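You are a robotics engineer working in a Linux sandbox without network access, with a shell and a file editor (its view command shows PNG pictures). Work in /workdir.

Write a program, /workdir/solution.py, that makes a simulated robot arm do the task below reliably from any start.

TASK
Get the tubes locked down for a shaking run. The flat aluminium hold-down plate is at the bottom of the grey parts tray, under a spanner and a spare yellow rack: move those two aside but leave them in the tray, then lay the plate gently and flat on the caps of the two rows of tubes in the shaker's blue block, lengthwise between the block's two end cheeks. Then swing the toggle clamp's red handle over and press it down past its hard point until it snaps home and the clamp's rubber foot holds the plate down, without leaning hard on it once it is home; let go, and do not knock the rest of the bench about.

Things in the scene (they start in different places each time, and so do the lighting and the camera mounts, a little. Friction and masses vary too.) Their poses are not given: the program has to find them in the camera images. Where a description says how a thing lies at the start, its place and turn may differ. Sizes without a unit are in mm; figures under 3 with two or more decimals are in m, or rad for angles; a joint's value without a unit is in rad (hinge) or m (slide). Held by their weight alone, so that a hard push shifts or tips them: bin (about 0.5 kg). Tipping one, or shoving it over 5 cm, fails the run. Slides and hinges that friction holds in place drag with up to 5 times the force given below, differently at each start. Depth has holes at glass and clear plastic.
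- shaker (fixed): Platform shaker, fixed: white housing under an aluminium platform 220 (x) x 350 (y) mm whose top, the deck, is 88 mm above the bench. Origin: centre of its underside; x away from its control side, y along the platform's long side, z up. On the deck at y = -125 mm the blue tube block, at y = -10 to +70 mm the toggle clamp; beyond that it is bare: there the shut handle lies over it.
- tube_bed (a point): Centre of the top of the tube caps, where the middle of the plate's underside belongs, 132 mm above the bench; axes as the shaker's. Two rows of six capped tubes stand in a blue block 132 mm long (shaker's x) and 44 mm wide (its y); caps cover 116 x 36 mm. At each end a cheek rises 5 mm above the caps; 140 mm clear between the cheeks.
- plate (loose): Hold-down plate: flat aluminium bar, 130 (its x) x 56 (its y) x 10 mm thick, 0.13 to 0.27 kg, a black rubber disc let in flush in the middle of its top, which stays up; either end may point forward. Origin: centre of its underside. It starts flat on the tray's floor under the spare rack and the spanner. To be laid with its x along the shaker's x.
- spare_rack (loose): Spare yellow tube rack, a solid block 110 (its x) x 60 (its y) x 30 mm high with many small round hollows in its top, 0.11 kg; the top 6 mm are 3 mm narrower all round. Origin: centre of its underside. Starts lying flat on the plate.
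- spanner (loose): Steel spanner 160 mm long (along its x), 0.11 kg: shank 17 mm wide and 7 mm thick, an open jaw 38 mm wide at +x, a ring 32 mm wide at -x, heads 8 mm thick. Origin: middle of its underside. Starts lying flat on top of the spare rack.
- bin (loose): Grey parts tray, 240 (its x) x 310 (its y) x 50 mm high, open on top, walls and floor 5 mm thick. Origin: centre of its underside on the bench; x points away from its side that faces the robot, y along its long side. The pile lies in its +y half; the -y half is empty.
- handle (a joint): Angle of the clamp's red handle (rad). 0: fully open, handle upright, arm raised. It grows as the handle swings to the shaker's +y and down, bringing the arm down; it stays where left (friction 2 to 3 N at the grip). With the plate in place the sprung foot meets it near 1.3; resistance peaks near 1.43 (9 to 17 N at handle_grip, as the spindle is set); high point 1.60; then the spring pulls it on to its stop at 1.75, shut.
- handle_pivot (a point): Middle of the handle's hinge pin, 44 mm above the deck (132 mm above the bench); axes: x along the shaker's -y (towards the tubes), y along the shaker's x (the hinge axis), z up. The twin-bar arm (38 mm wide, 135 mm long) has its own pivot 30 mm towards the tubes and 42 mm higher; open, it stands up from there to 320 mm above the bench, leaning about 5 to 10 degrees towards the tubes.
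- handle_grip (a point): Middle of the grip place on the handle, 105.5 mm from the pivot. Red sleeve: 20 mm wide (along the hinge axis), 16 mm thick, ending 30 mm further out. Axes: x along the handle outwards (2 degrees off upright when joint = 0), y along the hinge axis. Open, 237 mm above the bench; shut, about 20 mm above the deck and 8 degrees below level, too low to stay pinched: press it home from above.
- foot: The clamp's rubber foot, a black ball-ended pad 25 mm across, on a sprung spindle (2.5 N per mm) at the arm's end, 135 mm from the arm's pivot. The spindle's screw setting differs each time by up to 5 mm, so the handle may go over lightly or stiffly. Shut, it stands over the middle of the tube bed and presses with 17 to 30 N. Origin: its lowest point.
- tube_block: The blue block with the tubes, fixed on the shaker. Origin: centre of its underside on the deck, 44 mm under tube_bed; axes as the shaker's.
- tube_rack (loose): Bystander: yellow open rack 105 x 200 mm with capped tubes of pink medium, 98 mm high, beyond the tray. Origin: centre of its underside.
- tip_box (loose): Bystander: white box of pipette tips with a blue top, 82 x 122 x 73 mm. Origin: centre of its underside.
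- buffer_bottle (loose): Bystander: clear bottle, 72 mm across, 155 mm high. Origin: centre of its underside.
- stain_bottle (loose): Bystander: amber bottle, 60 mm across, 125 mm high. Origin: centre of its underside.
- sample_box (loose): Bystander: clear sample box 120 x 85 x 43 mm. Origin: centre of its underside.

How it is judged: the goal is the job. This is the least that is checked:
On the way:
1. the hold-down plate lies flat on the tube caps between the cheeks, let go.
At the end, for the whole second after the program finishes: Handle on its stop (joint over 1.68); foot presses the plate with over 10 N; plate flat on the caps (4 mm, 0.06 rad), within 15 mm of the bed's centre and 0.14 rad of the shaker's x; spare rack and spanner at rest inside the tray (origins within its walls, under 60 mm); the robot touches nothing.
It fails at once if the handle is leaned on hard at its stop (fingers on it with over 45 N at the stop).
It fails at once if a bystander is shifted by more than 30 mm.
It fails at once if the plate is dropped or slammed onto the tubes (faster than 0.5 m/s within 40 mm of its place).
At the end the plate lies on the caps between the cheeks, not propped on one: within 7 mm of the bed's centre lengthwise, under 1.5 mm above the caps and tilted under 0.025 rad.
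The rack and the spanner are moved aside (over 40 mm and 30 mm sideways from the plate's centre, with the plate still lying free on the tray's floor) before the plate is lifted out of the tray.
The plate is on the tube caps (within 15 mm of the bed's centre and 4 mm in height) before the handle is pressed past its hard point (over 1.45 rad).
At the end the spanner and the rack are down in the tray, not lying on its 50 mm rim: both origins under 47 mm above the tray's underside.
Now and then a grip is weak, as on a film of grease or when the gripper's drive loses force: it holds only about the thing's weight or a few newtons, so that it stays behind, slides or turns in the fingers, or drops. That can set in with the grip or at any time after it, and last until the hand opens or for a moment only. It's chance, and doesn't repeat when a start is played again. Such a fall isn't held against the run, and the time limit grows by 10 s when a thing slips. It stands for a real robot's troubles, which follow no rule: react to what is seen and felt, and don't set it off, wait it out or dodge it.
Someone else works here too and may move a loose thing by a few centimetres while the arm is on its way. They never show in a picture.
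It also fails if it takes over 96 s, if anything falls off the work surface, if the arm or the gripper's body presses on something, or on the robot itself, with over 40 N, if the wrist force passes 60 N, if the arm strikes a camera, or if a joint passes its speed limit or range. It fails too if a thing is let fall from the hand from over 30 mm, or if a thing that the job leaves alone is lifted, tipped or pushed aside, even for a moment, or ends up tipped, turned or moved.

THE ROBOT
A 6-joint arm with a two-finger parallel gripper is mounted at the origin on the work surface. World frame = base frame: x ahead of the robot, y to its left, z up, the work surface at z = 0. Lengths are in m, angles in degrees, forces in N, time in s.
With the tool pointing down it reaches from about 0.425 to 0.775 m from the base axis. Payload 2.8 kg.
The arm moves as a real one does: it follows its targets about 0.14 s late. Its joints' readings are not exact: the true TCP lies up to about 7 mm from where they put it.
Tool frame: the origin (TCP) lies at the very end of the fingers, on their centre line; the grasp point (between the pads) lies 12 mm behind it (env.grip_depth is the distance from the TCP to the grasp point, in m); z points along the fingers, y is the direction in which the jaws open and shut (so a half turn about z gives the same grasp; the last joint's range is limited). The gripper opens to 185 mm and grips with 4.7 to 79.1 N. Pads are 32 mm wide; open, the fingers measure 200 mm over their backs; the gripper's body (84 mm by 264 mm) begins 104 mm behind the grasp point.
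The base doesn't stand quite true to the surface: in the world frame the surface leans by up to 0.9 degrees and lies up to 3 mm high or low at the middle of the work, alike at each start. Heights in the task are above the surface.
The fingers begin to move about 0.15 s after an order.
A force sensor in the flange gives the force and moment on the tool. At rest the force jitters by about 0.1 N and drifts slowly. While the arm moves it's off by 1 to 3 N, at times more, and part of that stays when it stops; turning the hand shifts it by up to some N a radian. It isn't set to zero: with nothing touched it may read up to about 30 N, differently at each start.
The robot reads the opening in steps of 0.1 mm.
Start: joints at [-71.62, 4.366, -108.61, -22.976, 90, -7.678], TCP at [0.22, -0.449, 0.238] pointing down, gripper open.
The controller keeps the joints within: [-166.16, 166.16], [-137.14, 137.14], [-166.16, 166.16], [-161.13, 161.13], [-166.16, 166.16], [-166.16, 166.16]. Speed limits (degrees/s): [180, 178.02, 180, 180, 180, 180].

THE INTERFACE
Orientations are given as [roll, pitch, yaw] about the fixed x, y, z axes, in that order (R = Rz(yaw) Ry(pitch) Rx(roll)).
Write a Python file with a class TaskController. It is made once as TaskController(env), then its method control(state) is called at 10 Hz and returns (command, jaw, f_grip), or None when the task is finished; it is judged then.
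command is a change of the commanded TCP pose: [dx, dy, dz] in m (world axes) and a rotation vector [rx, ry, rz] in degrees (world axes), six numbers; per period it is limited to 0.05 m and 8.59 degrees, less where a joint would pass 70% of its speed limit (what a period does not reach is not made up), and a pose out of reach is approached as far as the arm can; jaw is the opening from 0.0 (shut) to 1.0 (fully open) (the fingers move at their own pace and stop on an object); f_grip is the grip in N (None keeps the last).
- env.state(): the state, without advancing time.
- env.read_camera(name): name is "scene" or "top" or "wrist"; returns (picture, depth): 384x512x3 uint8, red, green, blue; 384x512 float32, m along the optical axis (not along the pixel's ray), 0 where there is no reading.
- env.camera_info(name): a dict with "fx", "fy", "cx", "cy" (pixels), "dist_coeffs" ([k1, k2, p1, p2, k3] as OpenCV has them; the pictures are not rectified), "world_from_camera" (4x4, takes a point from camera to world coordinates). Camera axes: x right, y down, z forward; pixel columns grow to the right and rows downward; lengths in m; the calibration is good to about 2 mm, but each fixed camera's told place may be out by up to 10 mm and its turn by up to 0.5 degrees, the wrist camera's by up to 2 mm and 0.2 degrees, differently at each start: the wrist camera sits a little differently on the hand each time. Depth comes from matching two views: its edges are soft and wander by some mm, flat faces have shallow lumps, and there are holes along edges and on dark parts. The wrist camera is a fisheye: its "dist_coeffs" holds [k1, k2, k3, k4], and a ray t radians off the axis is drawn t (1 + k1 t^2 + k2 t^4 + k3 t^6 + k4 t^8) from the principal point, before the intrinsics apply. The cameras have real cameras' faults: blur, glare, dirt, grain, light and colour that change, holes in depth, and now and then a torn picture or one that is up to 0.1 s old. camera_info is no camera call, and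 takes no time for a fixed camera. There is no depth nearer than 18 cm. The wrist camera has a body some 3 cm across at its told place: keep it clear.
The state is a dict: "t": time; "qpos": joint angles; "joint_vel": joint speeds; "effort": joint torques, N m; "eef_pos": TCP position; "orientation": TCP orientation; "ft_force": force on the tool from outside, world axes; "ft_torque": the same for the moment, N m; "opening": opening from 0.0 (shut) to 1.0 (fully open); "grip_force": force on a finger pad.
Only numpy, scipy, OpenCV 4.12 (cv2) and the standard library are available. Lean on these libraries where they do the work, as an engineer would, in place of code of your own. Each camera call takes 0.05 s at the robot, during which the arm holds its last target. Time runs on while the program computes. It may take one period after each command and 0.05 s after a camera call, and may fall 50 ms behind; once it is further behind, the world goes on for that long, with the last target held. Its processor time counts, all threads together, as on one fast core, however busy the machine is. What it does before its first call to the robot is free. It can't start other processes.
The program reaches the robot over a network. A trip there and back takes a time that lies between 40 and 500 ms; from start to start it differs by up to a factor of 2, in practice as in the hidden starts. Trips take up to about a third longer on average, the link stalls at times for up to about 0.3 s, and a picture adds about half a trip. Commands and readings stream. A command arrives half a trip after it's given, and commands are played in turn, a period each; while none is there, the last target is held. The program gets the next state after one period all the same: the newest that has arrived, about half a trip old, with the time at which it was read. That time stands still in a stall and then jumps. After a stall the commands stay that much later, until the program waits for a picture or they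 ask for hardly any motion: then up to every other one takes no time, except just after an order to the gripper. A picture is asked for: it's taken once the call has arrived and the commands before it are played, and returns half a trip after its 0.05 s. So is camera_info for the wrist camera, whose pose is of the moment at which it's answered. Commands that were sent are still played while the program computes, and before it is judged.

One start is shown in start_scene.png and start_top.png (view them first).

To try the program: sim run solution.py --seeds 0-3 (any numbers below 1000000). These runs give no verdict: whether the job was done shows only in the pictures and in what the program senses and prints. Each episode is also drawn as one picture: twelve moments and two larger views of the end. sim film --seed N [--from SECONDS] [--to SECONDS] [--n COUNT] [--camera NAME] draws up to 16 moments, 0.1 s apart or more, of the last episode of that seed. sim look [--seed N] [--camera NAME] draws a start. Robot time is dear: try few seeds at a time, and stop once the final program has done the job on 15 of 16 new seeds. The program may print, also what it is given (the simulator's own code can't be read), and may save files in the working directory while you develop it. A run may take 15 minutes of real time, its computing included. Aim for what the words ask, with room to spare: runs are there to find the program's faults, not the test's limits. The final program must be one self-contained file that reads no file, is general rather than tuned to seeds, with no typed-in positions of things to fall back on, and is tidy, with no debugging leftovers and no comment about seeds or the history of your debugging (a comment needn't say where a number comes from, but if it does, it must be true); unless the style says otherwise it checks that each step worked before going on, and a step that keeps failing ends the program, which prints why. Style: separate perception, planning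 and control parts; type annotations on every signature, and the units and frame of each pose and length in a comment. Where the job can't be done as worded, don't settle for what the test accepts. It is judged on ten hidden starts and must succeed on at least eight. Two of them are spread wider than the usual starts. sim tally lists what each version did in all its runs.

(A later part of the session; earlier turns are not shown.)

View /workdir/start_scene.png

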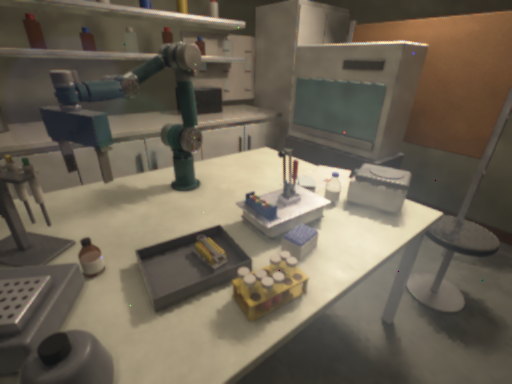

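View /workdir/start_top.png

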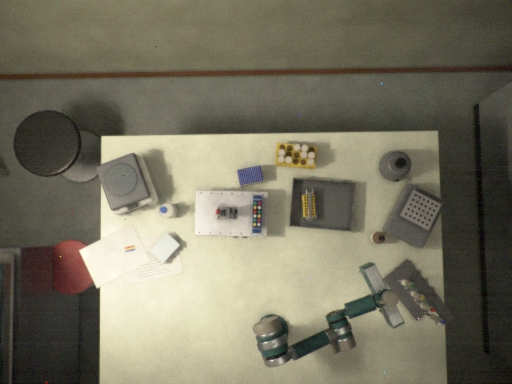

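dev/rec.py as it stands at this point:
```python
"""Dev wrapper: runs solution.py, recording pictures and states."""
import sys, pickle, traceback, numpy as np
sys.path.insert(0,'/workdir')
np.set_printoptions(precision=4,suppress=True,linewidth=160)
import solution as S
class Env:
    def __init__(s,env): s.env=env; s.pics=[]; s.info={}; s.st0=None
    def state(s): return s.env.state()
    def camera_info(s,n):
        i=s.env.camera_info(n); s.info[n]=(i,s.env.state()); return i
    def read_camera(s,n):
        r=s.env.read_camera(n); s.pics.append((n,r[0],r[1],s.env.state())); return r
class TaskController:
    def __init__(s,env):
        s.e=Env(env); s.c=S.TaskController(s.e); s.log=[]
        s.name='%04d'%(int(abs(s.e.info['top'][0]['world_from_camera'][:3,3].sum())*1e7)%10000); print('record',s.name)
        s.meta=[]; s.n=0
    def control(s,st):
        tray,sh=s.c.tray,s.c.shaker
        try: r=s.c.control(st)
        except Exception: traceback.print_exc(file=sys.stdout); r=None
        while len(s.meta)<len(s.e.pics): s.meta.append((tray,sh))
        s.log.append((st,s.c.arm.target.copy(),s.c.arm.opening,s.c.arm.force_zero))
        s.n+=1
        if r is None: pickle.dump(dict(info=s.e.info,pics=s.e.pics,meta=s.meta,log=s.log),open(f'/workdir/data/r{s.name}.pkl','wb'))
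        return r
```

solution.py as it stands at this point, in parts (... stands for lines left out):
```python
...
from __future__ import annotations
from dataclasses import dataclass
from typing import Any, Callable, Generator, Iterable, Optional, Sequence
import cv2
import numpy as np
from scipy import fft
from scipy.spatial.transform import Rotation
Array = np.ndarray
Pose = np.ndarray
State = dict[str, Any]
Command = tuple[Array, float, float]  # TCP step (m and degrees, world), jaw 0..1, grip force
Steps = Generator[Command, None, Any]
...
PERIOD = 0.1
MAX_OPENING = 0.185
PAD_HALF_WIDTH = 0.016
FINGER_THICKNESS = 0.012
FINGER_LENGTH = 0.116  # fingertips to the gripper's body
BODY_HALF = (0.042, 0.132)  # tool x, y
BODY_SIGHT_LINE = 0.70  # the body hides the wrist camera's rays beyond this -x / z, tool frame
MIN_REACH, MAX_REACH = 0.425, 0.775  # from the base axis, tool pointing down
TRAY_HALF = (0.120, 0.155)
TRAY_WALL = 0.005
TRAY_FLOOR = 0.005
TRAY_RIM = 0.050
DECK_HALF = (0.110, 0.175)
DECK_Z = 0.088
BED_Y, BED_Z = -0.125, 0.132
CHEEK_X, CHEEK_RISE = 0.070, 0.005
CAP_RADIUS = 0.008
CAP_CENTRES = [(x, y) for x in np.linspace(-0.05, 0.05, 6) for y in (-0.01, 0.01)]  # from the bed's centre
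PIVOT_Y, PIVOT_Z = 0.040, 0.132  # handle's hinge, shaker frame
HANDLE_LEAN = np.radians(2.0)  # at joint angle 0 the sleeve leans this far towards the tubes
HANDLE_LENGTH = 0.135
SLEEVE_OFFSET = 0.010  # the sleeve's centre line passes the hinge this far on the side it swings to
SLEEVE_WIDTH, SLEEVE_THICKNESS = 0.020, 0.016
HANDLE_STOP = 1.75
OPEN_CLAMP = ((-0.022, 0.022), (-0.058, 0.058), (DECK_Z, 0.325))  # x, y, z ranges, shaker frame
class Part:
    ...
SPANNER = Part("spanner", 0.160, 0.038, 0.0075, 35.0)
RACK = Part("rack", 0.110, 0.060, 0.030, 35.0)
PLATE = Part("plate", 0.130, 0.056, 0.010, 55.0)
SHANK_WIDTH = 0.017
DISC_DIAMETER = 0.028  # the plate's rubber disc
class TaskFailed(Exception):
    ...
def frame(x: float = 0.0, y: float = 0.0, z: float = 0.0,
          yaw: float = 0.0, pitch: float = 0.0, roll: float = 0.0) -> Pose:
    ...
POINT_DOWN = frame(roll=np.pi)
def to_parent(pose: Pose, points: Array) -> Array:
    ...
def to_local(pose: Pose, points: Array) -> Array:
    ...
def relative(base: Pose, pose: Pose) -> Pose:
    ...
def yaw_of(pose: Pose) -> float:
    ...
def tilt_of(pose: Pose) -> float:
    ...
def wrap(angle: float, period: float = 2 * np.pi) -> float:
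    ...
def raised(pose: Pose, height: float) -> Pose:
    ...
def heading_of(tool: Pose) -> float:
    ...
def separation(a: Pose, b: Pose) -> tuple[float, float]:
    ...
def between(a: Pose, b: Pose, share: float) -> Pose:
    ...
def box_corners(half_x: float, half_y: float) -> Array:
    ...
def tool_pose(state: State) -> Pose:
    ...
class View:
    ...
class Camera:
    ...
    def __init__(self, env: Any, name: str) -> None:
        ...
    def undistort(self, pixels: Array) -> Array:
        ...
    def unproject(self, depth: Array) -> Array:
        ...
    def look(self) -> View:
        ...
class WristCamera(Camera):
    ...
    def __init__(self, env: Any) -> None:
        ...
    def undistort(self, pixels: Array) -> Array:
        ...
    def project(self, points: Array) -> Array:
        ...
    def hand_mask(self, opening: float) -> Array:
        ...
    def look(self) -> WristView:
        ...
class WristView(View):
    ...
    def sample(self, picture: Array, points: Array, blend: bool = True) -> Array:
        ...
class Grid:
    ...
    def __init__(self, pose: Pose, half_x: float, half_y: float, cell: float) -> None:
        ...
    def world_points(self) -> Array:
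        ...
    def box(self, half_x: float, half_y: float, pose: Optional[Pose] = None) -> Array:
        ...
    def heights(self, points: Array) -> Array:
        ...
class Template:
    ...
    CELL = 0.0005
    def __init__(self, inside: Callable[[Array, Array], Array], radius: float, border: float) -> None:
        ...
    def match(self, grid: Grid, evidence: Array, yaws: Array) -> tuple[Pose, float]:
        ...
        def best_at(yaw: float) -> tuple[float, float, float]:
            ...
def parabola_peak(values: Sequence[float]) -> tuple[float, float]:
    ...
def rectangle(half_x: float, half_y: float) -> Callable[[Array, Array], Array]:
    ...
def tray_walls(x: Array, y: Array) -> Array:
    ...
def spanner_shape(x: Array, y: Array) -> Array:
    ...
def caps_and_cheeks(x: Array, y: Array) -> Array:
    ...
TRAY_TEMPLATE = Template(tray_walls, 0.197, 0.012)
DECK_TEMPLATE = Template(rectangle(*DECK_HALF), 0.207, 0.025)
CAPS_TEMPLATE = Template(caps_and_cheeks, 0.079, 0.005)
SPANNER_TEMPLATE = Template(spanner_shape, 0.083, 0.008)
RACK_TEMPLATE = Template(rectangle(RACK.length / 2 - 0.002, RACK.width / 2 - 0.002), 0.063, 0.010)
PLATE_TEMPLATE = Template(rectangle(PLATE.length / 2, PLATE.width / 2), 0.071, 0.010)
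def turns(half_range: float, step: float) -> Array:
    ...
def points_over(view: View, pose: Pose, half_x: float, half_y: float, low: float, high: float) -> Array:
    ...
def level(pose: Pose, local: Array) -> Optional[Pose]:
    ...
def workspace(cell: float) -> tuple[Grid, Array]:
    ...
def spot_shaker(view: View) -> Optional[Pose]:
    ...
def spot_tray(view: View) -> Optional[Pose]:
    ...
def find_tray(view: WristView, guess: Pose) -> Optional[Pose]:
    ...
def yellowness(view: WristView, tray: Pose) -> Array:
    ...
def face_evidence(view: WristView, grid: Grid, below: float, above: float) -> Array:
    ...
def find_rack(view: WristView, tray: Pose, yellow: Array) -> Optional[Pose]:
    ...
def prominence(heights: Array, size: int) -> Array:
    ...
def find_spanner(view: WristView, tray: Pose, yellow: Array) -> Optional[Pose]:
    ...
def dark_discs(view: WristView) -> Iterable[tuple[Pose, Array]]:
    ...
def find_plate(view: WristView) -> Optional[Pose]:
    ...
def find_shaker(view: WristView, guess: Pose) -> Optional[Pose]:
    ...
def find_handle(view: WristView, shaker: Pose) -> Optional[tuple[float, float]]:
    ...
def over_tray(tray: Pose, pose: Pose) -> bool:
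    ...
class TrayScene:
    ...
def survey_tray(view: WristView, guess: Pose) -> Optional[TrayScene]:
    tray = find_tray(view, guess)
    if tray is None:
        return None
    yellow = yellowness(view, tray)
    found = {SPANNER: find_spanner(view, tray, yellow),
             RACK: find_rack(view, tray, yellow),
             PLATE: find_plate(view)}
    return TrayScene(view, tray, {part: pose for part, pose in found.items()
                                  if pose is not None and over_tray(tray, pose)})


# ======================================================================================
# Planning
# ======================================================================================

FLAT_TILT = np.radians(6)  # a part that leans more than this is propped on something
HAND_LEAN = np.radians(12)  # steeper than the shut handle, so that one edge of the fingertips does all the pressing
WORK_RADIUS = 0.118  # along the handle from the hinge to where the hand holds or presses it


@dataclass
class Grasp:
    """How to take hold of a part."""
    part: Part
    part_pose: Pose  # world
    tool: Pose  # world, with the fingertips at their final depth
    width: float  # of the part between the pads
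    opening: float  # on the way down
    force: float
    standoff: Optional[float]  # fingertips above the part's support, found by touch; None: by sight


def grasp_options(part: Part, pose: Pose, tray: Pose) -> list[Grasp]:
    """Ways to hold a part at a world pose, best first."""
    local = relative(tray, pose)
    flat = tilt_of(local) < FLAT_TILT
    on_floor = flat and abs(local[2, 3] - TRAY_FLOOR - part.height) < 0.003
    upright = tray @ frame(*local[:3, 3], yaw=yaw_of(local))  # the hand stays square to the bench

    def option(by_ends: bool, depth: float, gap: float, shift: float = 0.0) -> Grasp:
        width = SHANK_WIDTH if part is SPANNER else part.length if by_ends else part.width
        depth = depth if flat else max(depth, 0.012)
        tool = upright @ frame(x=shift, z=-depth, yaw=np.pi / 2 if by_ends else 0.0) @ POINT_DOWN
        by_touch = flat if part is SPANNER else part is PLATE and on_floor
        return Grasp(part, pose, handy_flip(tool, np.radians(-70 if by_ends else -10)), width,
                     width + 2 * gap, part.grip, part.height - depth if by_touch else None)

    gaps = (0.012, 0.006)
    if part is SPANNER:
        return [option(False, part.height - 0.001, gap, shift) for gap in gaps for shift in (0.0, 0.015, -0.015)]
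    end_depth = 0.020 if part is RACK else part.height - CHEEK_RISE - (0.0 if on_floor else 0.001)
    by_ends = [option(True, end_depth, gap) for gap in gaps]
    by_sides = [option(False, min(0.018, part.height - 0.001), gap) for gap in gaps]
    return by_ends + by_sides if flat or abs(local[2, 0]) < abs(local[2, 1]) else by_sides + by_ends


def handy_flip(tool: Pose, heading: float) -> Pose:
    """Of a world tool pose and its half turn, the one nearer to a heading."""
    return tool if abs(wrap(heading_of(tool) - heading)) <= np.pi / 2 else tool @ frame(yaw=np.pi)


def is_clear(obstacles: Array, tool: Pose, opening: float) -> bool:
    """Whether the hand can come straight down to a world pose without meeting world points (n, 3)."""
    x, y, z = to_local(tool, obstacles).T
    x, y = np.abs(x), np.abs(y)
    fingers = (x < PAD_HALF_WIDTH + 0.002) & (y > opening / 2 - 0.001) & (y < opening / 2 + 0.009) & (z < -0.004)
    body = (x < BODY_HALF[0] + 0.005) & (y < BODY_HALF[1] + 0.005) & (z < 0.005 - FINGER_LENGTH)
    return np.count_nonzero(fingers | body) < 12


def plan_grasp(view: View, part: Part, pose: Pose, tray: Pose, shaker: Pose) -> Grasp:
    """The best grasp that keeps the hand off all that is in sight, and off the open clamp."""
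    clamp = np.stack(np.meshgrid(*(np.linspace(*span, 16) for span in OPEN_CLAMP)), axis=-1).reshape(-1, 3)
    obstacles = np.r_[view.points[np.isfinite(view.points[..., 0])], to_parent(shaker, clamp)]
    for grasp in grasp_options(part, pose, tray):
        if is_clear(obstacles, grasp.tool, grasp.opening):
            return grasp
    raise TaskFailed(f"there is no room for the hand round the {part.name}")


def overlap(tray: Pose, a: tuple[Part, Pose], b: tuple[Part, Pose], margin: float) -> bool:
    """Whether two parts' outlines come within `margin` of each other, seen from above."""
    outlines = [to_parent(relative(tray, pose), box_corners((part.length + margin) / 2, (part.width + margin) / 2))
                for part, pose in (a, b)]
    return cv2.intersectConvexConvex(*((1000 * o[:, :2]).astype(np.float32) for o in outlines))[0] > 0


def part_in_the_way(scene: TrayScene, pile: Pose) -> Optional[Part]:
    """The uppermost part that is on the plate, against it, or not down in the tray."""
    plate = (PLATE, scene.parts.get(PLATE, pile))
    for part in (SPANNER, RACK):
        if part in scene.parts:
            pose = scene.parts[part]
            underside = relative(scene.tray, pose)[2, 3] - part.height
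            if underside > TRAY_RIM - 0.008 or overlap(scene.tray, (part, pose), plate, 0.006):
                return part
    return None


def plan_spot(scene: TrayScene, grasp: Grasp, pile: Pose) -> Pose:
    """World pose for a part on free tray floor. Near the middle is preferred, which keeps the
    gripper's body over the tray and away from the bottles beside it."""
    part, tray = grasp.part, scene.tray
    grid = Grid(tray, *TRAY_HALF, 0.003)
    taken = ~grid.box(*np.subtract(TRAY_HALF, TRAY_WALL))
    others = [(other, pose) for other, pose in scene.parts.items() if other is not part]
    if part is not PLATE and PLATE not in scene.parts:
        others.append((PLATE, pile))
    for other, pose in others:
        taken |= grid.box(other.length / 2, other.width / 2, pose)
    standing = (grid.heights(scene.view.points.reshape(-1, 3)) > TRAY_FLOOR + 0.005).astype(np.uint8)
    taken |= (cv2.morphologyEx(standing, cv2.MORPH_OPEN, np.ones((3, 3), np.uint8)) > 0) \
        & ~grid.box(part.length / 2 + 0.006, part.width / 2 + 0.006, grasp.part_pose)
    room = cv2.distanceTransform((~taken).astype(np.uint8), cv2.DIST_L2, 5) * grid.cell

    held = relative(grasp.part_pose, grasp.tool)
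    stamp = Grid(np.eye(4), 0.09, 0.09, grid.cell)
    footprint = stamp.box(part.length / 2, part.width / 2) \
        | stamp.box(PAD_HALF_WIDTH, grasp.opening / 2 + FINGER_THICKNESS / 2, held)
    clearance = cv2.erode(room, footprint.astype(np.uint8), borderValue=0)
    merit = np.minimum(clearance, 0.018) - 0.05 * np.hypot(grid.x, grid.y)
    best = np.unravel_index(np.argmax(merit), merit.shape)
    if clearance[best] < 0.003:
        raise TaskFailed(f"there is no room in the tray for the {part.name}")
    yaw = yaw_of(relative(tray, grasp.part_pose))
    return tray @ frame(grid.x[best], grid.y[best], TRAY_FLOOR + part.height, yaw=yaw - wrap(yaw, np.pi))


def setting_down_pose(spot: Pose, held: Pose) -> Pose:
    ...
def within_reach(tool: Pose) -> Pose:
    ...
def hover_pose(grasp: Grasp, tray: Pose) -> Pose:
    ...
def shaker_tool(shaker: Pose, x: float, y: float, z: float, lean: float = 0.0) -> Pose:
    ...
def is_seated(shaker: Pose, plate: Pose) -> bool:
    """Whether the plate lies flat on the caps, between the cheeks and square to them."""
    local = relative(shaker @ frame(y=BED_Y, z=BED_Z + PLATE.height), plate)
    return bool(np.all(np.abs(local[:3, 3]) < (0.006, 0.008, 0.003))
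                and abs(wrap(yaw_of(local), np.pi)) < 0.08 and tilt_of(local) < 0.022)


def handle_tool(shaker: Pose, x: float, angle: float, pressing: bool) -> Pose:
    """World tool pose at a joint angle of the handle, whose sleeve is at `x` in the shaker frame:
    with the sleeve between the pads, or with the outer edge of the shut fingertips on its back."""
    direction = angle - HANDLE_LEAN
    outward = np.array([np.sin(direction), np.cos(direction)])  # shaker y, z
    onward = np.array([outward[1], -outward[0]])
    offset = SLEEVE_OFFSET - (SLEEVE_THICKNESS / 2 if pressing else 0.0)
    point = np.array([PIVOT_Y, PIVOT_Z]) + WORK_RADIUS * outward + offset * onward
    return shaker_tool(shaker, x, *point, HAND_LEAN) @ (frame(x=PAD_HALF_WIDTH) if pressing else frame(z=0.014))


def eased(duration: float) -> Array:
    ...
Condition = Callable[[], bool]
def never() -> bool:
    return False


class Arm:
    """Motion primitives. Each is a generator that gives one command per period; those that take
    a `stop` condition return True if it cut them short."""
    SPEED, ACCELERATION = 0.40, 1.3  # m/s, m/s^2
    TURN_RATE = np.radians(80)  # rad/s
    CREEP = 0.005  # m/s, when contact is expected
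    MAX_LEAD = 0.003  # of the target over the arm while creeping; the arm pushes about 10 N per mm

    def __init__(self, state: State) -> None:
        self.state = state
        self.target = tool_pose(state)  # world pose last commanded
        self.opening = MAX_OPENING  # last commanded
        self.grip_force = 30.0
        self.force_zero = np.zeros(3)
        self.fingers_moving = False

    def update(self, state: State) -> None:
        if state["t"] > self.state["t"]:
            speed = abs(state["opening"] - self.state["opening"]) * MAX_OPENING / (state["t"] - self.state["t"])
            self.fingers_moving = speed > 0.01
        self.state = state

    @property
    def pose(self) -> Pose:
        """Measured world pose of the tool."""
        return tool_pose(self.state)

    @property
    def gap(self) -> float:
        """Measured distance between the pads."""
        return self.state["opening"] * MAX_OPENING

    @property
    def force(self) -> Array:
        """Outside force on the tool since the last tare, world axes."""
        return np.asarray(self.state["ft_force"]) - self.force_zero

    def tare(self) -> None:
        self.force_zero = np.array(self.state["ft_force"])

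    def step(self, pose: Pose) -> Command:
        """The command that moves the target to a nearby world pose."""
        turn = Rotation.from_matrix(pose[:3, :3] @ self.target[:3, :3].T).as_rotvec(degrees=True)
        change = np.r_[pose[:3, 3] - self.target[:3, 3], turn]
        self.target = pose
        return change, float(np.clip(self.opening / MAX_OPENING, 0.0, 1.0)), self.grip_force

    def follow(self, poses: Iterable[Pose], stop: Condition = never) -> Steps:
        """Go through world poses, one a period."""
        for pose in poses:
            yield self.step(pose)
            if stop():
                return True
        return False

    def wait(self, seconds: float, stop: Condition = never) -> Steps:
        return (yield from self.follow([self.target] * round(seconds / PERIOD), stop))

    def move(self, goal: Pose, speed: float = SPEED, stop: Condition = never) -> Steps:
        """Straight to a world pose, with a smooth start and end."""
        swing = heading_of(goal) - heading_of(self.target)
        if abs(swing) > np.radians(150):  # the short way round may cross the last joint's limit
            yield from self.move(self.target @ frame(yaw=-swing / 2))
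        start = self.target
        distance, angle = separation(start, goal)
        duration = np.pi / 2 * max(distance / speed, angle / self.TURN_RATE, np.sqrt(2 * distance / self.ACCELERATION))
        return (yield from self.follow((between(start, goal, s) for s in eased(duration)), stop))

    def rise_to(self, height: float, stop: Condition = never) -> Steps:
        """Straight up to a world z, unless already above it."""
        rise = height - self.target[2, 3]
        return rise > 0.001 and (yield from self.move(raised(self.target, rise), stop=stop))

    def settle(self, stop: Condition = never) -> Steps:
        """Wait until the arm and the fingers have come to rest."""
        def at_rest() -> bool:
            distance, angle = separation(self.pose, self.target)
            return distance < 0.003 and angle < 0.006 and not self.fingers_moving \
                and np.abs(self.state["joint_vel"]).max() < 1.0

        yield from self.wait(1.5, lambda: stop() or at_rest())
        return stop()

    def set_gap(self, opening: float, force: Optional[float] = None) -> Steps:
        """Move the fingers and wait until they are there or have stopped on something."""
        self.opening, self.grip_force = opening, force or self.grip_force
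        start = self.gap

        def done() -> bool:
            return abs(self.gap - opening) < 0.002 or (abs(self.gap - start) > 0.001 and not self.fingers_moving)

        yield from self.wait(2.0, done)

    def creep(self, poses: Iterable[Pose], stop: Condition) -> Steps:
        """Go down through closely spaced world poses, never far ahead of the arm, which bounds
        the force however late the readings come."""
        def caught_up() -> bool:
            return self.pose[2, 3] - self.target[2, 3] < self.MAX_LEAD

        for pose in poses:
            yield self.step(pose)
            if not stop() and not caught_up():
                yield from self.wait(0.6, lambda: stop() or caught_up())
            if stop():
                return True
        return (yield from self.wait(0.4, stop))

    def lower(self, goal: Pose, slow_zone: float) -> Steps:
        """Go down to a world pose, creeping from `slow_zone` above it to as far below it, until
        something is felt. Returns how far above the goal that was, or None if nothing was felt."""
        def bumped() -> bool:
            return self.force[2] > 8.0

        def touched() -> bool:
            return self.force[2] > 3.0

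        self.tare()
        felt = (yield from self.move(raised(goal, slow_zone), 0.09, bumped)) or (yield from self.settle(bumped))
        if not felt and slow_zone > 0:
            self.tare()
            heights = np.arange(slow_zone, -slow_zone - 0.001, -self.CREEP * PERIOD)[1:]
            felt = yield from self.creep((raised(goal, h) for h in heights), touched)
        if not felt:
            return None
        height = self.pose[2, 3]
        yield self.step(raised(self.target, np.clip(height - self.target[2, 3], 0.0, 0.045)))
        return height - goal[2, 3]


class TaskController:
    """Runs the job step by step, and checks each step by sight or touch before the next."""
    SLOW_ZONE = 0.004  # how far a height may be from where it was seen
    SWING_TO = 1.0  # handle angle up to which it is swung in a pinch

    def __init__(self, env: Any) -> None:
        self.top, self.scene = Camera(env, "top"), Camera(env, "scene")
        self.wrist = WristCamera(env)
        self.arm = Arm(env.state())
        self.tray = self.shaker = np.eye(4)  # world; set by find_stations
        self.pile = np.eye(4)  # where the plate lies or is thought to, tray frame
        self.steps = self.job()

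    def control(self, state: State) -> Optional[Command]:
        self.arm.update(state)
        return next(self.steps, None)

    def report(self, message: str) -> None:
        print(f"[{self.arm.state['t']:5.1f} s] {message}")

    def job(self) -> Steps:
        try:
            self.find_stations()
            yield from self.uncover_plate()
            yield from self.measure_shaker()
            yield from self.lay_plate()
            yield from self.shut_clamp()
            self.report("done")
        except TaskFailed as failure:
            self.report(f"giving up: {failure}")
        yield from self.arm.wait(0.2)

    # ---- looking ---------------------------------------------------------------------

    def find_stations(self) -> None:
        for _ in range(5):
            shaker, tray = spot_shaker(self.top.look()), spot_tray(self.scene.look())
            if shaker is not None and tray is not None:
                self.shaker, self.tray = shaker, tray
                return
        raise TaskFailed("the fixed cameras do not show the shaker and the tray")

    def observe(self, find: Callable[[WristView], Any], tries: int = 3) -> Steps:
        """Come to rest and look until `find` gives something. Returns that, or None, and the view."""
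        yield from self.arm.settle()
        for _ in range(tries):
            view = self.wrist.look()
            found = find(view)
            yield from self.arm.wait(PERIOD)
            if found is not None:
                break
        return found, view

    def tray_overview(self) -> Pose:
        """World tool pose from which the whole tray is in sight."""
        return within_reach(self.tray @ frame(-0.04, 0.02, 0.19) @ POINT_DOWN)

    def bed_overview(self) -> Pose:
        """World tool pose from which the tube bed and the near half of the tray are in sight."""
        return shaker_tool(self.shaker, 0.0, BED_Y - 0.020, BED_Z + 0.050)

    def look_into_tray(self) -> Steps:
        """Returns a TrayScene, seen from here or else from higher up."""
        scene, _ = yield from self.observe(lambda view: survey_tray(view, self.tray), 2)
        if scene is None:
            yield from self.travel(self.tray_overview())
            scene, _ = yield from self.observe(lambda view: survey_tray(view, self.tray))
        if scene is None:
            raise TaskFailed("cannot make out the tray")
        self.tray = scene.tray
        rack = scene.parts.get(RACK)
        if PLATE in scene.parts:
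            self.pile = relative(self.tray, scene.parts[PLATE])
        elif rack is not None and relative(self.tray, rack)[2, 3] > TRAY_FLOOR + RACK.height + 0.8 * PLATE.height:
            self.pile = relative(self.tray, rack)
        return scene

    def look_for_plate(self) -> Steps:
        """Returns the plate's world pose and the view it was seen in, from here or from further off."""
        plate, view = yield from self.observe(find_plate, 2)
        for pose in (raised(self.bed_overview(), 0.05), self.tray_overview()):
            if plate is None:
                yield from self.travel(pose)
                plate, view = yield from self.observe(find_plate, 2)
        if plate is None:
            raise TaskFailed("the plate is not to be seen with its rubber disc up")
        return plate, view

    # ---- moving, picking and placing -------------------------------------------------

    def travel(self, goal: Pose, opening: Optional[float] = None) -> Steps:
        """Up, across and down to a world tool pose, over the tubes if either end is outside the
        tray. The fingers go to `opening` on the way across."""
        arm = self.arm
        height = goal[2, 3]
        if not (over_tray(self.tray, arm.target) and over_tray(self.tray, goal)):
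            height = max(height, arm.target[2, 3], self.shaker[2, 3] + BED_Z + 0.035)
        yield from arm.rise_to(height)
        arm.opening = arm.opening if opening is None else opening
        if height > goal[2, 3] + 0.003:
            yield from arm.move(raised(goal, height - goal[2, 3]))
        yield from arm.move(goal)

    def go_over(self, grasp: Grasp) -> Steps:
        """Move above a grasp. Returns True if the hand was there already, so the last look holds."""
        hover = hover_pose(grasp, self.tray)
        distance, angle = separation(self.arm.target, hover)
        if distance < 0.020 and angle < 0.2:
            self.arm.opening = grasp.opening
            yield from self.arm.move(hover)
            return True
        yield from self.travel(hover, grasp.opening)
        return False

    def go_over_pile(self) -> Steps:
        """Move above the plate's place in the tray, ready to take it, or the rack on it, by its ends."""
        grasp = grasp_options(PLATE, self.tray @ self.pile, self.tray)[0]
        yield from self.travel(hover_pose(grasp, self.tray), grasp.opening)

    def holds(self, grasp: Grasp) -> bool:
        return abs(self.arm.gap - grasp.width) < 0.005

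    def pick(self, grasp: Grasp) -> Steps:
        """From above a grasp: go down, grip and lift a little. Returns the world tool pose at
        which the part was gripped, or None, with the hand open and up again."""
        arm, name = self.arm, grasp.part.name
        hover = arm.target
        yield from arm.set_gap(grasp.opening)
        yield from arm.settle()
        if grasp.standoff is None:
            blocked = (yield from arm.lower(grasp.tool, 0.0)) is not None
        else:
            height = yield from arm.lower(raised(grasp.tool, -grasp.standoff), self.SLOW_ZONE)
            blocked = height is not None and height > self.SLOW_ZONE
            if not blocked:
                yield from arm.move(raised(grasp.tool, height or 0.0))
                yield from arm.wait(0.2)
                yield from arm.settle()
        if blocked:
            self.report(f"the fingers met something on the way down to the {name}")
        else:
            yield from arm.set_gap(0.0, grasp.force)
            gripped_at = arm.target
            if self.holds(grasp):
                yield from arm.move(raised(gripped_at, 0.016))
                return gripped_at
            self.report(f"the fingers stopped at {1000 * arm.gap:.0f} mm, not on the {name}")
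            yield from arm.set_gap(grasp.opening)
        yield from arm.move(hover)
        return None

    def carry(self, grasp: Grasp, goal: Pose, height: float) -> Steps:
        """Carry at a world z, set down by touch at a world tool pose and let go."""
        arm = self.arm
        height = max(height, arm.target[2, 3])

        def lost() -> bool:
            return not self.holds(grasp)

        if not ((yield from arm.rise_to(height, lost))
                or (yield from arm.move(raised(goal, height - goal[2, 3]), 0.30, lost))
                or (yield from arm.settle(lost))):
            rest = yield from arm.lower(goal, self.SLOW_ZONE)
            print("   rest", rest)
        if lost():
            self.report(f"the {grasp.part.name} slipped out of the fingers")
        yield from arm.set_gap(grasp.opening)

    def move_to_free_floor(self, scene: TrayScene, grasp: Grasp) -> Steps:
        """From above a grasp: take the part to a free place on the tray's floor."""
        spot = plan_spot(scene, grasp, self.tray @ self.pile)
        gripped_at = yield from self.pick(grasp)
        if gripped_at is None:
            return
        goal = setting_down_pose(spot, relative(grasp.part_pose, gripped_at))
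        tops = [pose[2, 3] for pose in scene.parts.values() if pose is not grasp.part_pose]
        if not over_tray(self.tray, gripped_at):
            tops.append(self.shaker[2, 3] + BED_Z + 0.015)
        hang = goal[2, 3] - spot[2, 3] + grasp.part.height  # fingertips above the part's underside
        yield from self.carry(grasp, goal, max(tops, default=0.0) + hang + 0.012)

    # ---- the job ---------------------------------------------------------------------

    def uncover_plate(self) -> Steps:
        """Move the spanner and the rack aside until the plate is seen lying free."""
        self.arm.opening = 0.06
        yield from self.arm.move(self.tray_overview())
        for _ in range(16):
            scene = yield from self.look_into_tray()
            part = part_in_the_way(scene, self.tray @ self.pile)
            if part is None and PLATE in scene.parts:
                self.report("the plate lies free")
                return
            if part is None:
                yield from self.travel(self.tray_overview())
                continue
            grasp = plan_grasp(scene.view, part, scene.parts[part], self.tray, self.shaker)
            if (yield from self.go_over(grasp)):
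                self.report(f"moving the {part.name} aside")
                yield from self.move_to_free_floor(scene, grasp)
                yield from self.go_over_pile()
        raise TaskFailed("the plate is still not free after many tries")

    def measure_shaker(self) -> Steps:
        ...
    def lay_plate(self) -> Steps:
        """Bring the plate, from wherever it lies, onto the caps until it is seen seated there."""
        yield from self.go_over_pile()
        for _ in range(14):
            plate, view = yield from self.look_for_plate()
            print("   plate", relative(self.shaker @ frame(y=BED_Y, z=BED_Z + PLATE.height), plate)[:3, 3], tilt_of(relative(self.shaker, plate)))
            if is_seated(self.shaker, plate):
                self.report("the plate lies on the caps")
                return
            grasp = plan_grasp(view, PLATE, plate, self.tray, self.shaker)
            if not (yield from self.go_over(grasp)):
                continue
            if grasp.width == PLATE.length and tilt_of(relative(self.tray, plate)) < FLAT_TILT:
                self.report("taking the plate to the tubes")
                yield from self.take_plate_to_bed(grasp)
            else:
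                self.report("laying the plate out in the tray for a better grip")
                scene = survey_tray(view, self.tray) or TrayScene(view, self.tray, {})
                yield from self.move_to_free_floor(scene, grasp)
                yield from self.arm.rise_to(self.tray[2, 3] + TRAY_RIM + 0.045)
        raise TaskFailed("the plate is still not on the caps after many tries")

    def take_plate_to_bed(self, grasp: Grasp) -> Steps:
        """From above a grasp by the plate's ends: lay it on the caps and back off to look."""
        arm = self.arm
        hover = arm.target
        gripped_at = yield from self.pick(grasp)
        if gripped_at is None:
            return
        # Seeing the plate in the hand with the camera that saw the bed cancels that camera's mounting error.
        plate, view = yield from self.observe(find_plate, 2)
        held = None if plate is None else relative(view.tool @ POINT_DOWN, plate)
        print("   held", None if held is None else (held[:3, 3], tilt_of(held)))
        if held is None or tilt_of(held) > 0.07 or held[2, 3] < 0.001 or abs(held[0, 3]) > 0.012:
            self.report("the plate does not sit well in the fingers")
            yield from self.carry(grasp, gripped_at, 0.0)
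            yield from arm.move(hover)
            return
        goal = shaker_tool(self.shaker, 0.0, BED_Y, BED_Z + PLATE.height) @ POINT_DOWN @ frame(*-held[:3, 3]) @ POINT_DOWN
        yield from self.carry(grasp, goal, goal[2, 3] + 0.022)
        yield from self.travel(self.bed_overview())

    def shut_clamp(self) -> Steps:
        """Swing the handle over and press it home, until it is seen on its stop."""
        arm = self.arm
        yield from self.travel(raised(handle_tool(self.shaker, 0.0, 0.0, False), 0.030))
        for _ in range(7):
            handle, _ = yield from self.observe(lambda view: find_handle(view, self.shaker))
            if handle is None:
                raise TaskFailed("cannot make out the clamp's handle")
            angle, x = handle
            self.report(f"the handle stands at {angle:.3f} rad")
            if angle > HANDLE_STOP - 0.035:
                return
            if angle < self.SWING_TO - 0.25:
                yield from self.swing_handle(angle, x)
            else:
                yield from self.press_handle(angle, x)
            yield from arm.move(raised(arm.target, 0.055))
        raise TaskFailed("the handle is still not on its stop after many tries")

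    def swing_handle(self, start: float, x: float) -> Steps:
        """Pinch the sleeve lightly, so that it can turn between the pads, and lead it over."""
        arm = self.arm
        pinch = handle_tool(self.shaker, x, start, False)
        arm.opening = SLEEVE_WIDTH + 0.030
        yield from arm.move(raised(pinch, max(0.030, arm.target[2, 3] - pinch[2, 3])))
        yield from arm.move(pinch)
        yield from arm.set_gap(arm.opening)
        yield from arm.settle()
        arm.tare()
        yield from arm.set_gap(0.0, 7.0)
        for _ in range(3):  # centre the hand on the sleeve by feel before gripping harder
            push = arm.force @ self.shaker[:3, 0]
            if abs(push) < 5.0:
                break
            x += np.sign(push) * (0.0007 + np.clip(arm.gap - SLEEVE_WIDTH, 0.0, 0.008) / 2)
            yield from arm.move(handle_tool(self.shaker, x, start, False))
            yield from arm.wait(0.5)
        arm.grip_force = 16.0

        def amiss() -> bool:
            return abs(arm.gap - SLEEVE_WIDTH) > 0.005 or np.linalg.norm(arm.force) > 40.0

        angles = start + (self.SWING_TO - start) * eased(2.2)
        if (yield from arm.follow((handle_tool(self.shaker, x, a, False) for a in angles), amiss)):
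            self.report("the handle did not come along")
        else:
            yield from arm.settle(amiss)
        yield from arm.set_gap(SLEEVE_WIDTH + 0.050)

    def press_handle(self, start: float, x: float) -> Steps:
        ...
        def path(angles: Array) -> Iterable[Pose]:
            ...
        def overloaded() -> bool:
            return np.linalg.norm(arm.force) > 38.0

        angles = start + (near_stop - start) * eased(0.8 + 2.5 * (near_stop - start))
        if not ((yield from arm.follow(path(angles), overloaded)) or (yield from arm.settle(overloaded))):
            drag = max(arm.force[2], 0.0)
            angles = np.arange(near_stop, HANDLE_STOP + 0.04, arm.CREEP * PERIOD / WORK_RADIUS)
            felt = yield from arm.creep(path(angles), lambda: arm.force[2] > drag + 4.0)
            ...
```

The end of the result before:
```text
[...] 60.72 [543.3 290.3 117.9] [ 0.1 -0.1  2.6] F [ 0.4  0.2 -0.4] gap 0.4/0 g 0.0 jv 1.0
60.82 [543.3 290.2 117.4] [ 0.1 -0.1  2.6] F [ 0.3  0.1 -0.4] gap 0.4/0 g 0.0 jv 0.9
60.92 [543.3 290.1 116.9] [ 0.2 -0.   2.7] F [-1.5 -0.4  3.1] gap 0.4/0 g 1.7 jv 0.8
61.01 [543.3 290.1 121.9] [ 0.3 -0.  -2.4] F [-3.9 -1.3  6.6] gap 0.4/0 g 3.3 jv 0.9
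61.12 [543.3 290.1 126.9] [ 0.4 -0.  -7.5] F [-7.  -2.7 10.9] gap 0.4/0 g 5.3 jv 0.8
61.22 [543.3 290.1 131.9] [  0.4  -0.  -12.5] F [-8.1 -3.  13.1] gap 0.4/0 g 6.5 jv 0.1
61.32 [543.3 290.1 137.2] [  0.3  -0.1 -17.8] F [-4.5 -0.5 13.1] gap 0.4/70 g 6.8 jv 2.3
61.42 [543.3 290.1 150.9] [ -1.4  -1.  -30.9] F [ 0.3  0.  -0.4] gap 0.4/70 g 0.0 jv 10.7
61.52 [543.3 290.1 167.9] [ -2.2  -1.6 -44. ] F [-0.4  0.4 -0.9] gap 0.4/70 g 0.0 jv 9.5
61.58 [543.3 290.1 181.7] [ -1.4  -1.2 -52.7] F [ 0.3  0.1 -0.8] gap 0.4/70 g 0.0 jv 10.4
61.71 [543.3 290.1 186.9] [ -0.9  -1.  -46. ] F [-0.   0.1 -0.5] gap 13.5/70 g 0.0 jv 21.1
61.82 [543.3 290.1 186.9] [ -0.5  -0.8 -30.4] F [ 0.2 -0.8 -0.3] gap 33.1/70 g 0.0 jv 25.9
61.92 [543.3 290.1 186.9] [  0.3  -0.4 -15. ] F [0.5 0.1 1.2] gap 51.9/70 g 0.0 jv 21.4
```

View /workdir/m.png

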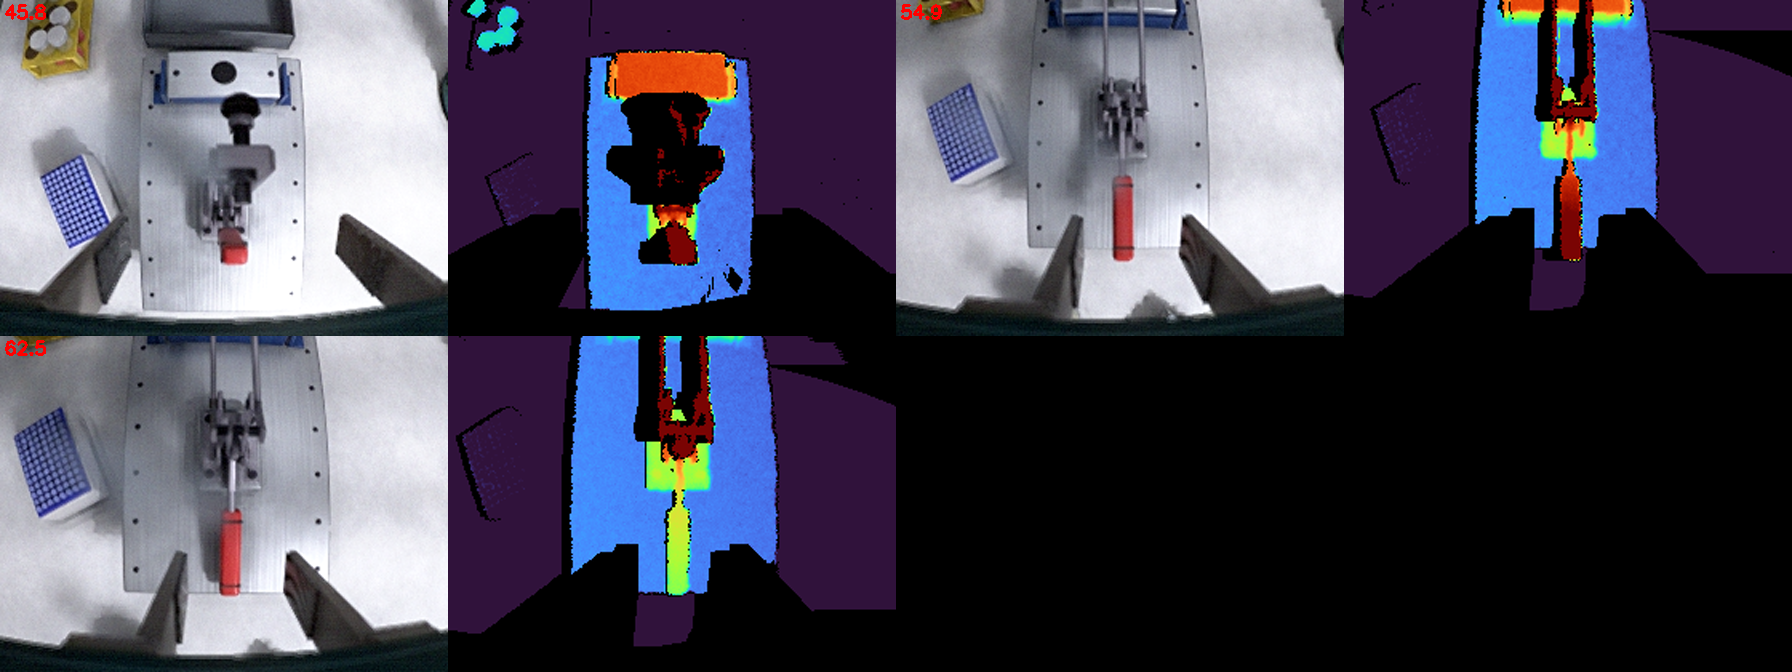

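```bash
cd /workdir; python3 - <<'E'
exec(open('dev/ed.py').read())
import re
s=re.sub(r'\n *print\("   .*','',s)
block("def grasp_options","def handy_flip",'''def grasp_options(part: Part, pose: Pose, tray: Pose) -> list[Grasp]:
    """Ways to hold a part at a world pose, best first."""
    local = relative(tray, pose)
    on_floor = lies_on_floor(tray, part, pose)
    aslant = tilt_of(local) > STEEP_TILT
    base = tray @ frame(*local[:3, 3], yaw=yaw_of(local)) if on_floor or aslant else pose

    def option(by_ends: bool, depth: float, gap: float, shift: float = 0.0) -> Grasp:
        width = SHANK_WIDTH if part is SPANNER else part.length if by_ends else part.width
        depth = max(depth, 0.012) if aslant else depth
        tool = base @ frame(x=shift, z=-depth, yaw=np.pi / 2 if by_ends else 0.0) @ POINT_DOWN
        by_touch = not aslant if part is SPANNER else part is PLATE and on_floor
        return Grasp(part, pose, handy_flip(tool, np.radians(-70 if by_ends else -10)), width,
                     width + 2 * gap, part.height - depth if by_touch else None)

    gaps = (0.007, 0.004) if part is PLATE and not on_floor else (0.012, 0.007, 0.004)
    if part is SPANNER:
        return [option(False, part.height - 0.001, gap, shift) for gap in gaps for shift in (0.0, 0.02, -0.02)]
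    end_depth = 0.020 if part is RACK else part.height - CHEEK_RISE - (0.0 if on_floor else 0.0005)
    by_ends = [option(True, end_depth, gap) for gap in gaps]
    by_sides = [option(False, min(0.018, part.height - 0.001), gap) for gap in gaps]
    return by_sides + by_ends if aslant and abs(local[2, 0]) > abs(local[2, 1]) else by_ends + by_sides


def lies_on_floor(tray: Pose, part: Part, pose: Pose) -> bool:
    """Whether a part at a world pose lies flat on the tray's floor."""
    local = relative(tray, pose)
    return tilt_of(local) < 0.035 and abs(local[2, 3] - TRAY_FLOOR - part.height) < 0.0025


''')
rep("FLAT_TILT = np.radians(6)  # a part that leans more than this is propped on something","STEEP_TILT = np.radians(10)  # the hand matches a part's lean up to this, and stays upright beyond")
rep("    force: float\n    standoff","    standoff")
rep("arm.set_gap(0.0, grasp.force)","arm.set_gap(0.0, grasp.part.grip)")
rep("""def plan_grasp(view: View, part: Part, pose: Pose, tray: Pose, shaker: Pose) -> Grasp:
    \"\"\"The best grasp that keeps the hand off all that is in sight, and off the open clamp.\"\"\"""",
"""def plan_grasp(view: View, parts: dict[Part, Pose], tray: Pose, shaker: Pose) -> Grasp:
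    \"\"\"The best grasp, of the first of the parts (world poses) that has one, that keeps the hand
    off all that is in sight and off the open clamp.\"\"\"""")
block("    for grasp in grasp_options(part, pose, tray):","def overlap",'''    for part, pose in parts.items():
        for grasp in grasp_options(part, pose, tray):
            if is_clear(obstacles, grasp.tool, grasp.opening):
                return grasp
    raise TaskFailed("there is no room for the hand round the " + " or the ".join(part.name for part in parts))


''')
block("def part_in_the_way","def plan_spot",'''def parts_in_the_way(scene: TrayScene, pile: Pose) -> dict[Part, Pose]:
    """World poses of the parts, uppermost first, that lie over the plate or up on the tray's rim.
    `pile` is the world pose at which the plate is taken to be if it is not in sight."""
    plate = (PLATE, scene.parts.get(PLATE, pile))
    found = {}
    for part in (SPANNER, RACK):
        pose = scene.parts.get(part)
        if pose is not None and not lies_on_floor(scene.tray, part, pose):
            underside = relative(scene.tray, pose)[2, 3] - part.height
            if underside > TRAY_RIM - 0.008 or overlap(scene.tray, (part, pose), plate, 0.006):
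                found[part] = pose
    return found


''')
# Arm
rep('''    def lower(self, goal: Pose, slow_zone: float) -> Steps:
        """Go down to a world pose, creeping from `slow_zone` above it to as far below it, until
        something is felt. Returns how far above the goal that was, or None if nothing was felt."""
        def bumped() -> bool:
            return self.force[2] > 8.0

        def touched() -> bool:
            return self.force[2] > 3.0
''','''    def lower(self, goal: Pose, slow_zone: float, stop: Condition = never) -> Steps:
        """Go down to a world pose, creeping from `slow_zone` above it to as far below it, until
        something is felt or `stop` holds. Returns how far above the goal that was, else None."""
        def bumped() -> bool:
            return self.force[2] > 8.0 or stop()

        def touched() -> bool:
            return self.force[2] > 3.0 or stop()
''')
rep('''    def set_gap(self''','''    def rest(self) -> Steps:
        """Settle in free air, and take the arm's pose as the target if it fell short of it."""
        yield from self.settle()
        distance, angle = separation(self.pose, self.target)
        if (distance > 0.005 or angle > 0.015) and np.abs(self.state["joint_vel"]).max() < 1.0:
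            self.target = self.pose

    def set_gap(self''')
rep('''        yield from self.arm.settle()
        for _ in range(tries):''','''        yield from self.arm.rest()
        for _ in range(tries):''')
rep("""            blocked = (yield from arm.lower(grasp.tool, 0.0)) is not None
""","""            height = yield from arm.lower(grasp.tool, 0.0)
            blocked = height is not None and height > 0.002
""")
block("    def carry(self","    # ---- the job",'''    def carry(self, grasp: Grasp, goal: Pose, height: float) -> Steps:
        """Carry at a world z, set down by touch at a world tool pose and let go. Returns False
        if the part slipped out on the way."""
        arm = self.arm
        height = max(height, arm.target[2, 3])

        def lost() -> bool:
            return not self.holds(grasp)

        if not ((yield from arm.rise_to(height, lost))
                or (yield from arm.move(raised(goal, height - goal[2, 3]), 0.30, lost))
                or (yield from arm.settle(lost))):
            yield from arm.lower(goal, self.SLOW_ZONE, lost)
        delivered = not lost()
        if not delivered:
            self.report(f"the {grasp.part.name} slipped out of the fingers")
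        yield from arm.set_gap(grasp.opening)
        return delivered

    def move_to_free_floor(self, scene: TrayScene, grasp: Grasp) -> Steps:
        """From above a grasp: take the part to a free place on the tray's floor. Returns whether
        it was set down there."""
        spot = plan_spot(scene, grasp, self.tray @ self.pile)
        gripped_at = yield from self.pick(grasp)
        if gripped_at is None:
            return False
        goal = setting_down_pose(spot, relative(grasp.part_pose, gripped_at))
        tops = [pose[2, 3] for part, pose in scene.parts.items() if part is not grasp.part]
        if not over_tray(self.tray, gripped_at) or tilt_of(relative(self.tray, grasp.part_pose)) > STEEP_TILT:
            tops.append(max(gripped_at[2, 3], self.tray[2, 3] + TRAY_RIM) + 0.025)
        hang = goal[2, 3] - spot[2, 3] + grasp.part.height  # fingertips above the part's underside
        return (yield from self.carry(grasp, goal, max(tops, default=0.0) + hang + 0.012))

''')
block("            part = part_in_the_way","        raise TaskFailed(\"the plate is still not free",'''            parts = parts_in_the_way(scene, self.tray @ self.pile)
            if not parts and PLATE in scene.parts:
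                self.report("the plate lies free")
                return
            if not parts:
                yield from self.travel(self.tray_overview(), MAX_OPENING)
                continue
            grasp = plan_grasp(scene.view, parts, self.tray, self.shaker)
            if (yield from self.go_over(grasp)):
                self.report(f"moving the {grasp.part.name} aside")
                if (yield from self.move_to_free_floor(scene, grasp)):
                    yield from self.go_over_pile()
                else:
                    yield from self.travel(raised(hover_pose(grasp, self.tray), 0.015), grasp.opening + 0.040)
''')
rep("plan_grasp(view, PLATE, plate, self.tray, self.shaker)","plan_grasp(view, {PLATE: plate}, self.tray, self.shaker)")
rep("< FLAT_TILT:","< STEEP_TILT:")
rep("""        yield from self.go_over_pile()
        for _ in range(14):""","""        for _ in range(14):""")
rep("""            yield from self.lay_plate()
            yield from self.shut_clamp()
            self.report("done")""","""            yield from self.go_over_pile()
            yield from self.lay_plate()
            yield from self.shut_clamp()
            self.report("done: the handle is on its stop")""")
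rep("""        yield from self.travel(raised(handle_tool(self.shaker, 0.0, 0.0, False), 0.030))
        for _ in range(7):
            handle, _ = yield from self.observe(lambda view: find_handle(view, self.shaker))
            if handle is None:
                raise TaskFailed("cannot make out the clamp's handle")
            angle, x = handle
""","""        over_handle = raised(handle_tool(self.shaker, 0.0, 0.0, False), 0.030)
        yield from self.travel(over_handle, MAX_OPENING)
        for _ in range(7):
            handle, view = yield from self.observe(lambda view: find_handle(view, self.shaker))
            if handle is None:
                raise TaskFailed("cannot make out the clamp's handle")
            angle, x = handle
            if arm.target is over_handle and is_displaced(self.shaker, find_plate(view)):
                self.report("the plate has been moved")
                yield from self.travel(self.bed_overview())
                yield from self.lay_plate()
                yield from self.travel(over_handle, MAX_OPENING)
                continue
""")
rep("if arm.target is over_handle and","if separation(arm.target, over_handle)[0] < 0.01 and")
rep("def handle_tool",'''def is_displaced(shaker: Pose, plate: Optional[Pose]) -> bool:
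    """Whether a distant look shows the plate (world pose, None if hidden) well off the tube bed."""
    return plate is not None and np.hypot(*relative(shaker @ frame(y=BED_Y), plate)[:2, 3]) > 0.012


def handle_tool''')
rep("if angle < self.SWING_TO - 0.25:","if angle < self.SWING_TO - 0.13:")
rep("""            if abs(push) < 5.0:
                break
            x += np.sign(push) * (0.0007 + np.clip(arm.gap - SLEEVE_WIDTH, 0.0, 0.008) / 2)""",
"""            if abs(push) < 5.0 or arm.gap < SLEEVE_WIDTH + 0.0005:
                break
            x += np.sign(push) * (0.001 + min(arm.gap - SLEEVE_WIDTH, 0.008) / 2)""")
rep("            yield from arm.settle(amiss)","            yield from arm.wait(0.5, amiss)")
rep("HANDLE_STOP + 0.04,","HANDLE_STOP + 0.06,")
rep("felt = yield from arm.creep(path","yield from arm.creep(path")
rep("""        yield from self.carry(grasp, goal, goal[2, 3] + 0.022)
        yield from self.travel(self.bed_overview())""","""        delivered = yield from self.carry(grasp, goal, goal[2, 3] + 0.022)
        yield from self.travel(hover if not delivered and over_tray(self.tray, arm.target) else self.bed_overview())""")
save()
E
sed -n '/^class TaskController/,$p' solution.py | grep -n "print\|rest =" ; sim run dev/rec.py --seeds 7-12
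```

```text
19:        print(f"[{self.arm.state['t']:5.1f} s] {message}")
seed 7: ran (68.7 s, 0.62 s of it while the program computed)
  peaks (forces smoothed over 0.04 s; joint_speed as a share of its limit): {'wrist_N': 20.03, 'joint_speed': 0.45}
  printed:
    record 3374
    [  4.8 s] moving the spanner aside
    [ 17.3 s] moving the rack aside
    [ 26.3 s] the plate lies free
    [ 31.7 s] taking the plate to the tubes
    [ 45.3 s] the plate lies on the caps
    [ 47.7 s] the handle stands at 0.063 rad
    [ 54.8 s] the handle stands at 0.960 rad
    [ 67.1 s] the handle stands at 1.745 rad
    [ 67.1 s] done: the handle is on its stop
seed 8: ran (65.76 s, 0.47 s of it while the program computed)
  peaks (forces smoothed over 0.04 s; joint_speed as a share of its limit): {'wrist_N': 19.06, 'joint_speed': 0.44}
  printed:
    record 6360
    [  4.9 s] moving the spanner aside
    [ 17.3 s] moving the rack aside
    [ 26.9 s] the plate lies free
    [ 32.7 s] taking the plate to the tubes
    [ 46.3 s] the plate lies on the caps
    [ 48.8 s] the handle stands at 0.139 rad
    [ 56.1 s] the handle stands at 0.977 rad
    [ 64.2 s] the handle stands at 1.737 rad
    [ 64.2 s] done: the handle is on its stop
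seed 9: ran (63.16 s, 0.57 s of it while the program computed)
  peaks (forces smoothed over 0.04 s; joint_speed as a share of its limit): {'wrist_N': 14.41, 'joint_speed': 0.45}
  printed:
    record 8897
    [  4.7 s] moving the spanner aside
    [ 16.9 s] moving the rack aside
    [ 26.2 s] the plate lies free
    [ 31.5 s] taking the plate to the tubes
    [ 44.8 s] the plate lies on the caps
    [ 47.1 s] the handle stands at 0.055 rad
    [ 53.5 s] the handle stands at 0.983 rad
    [ 61.6 s] the handle stands at 1.727 rad
    [ 61.6 s] done: the handle is on its stop
seed 10: ran (61.49 s, 0.55 s of it while the program computed)
  peaks (forces smoothed over 0.04 s; joint_speed as a share of its limit): {'wrist_N': 19.28, 'joint_speed': 0.46}
  printed:
    record 0511
    [  4.8 s] moving the spanner aside
    [ 17.0 s] moving the rack aside
    [ 25.8 s] the plate lies free
    [ 30.8 s] taking the plate to the tubes
    [ 42.8 s] the plate lies on the caps
    [ 45.1 s] the handle stands at 0.048 rad
    [ 52.3 s] the handle stands at 1.009 rad
    [ 59.9 s] the handle stands at 1.748 rad
    [ 59.9 s] done: the handle is on its stop
seed 11: ran (60.25 s, 0.38 s of it while the program computed)
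  peaks (forces smoothed over 0.04 s; joint_speed as a share of its limit): {'wrist_N': 16.0, 'joint_speed': 0.45}
  printed:
    record 4406
    [  4.4 s] moving the spanner aside
    [ 16.1 s] moving the rack aside
    [ 24.8 s] the plate lies free
    [ 29.7 s] taking the plate to the tubes
    [ 41.9 s] the plate lies on the caps
    [ 44.2 s] the handle stands at 0.140 rad
    [ 50.8 s] the handle stands at 0.991 rad
    [ 58.7 s] the handle stands at 1.750 rad
    [ 58.7 s] done: the handle is on its stop
seed 12: ran (70.88 s, 0.51 s of it while the program computed)
  peaks (forces smoothed over 0.04 s; joint_speed as a share of its limit): {'wrist_N': 17.17, 'joint_speed': 0.46}
  printed:
    record 0239
    [  4.7 s] moving the spanner aside
    [ 17.2 s] moving the rack aside
    [ 26.3 s] the plate lies free
    [ 32.0 s] taking the plate to the tubes
    [ 36.6 s] the fingers stopped at 153 mm, not on the plate
    [ 38.7 s] taking the plate to the tubes
    [ 52.4 s] the plate lies on the caps
    [ 54.9 s] the handle stands at 0.103 rad
    [ 61.5 s] the handle stands at 1.347 rad
    [ 69.3 s] the handle stands at 1.745 rad
    [ 69.3 s] done: the handle is on its stop
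seed 7 drawn, picture: /workdir/pics/film_20_7.png
seed 8 drawn, picture: /workdir/pics/film_20_8.png
seed 9 drawn, picture: /workdir/pics/film_20_9.png
seed 10 drawn, picture: /workdir/pics/film_20_10.png
seed 11 drawn, picture: /workdir/pics/film_20_11.png
seed 12 drawn, picture: /workdir/pics/film_20_12.png
6 run
```

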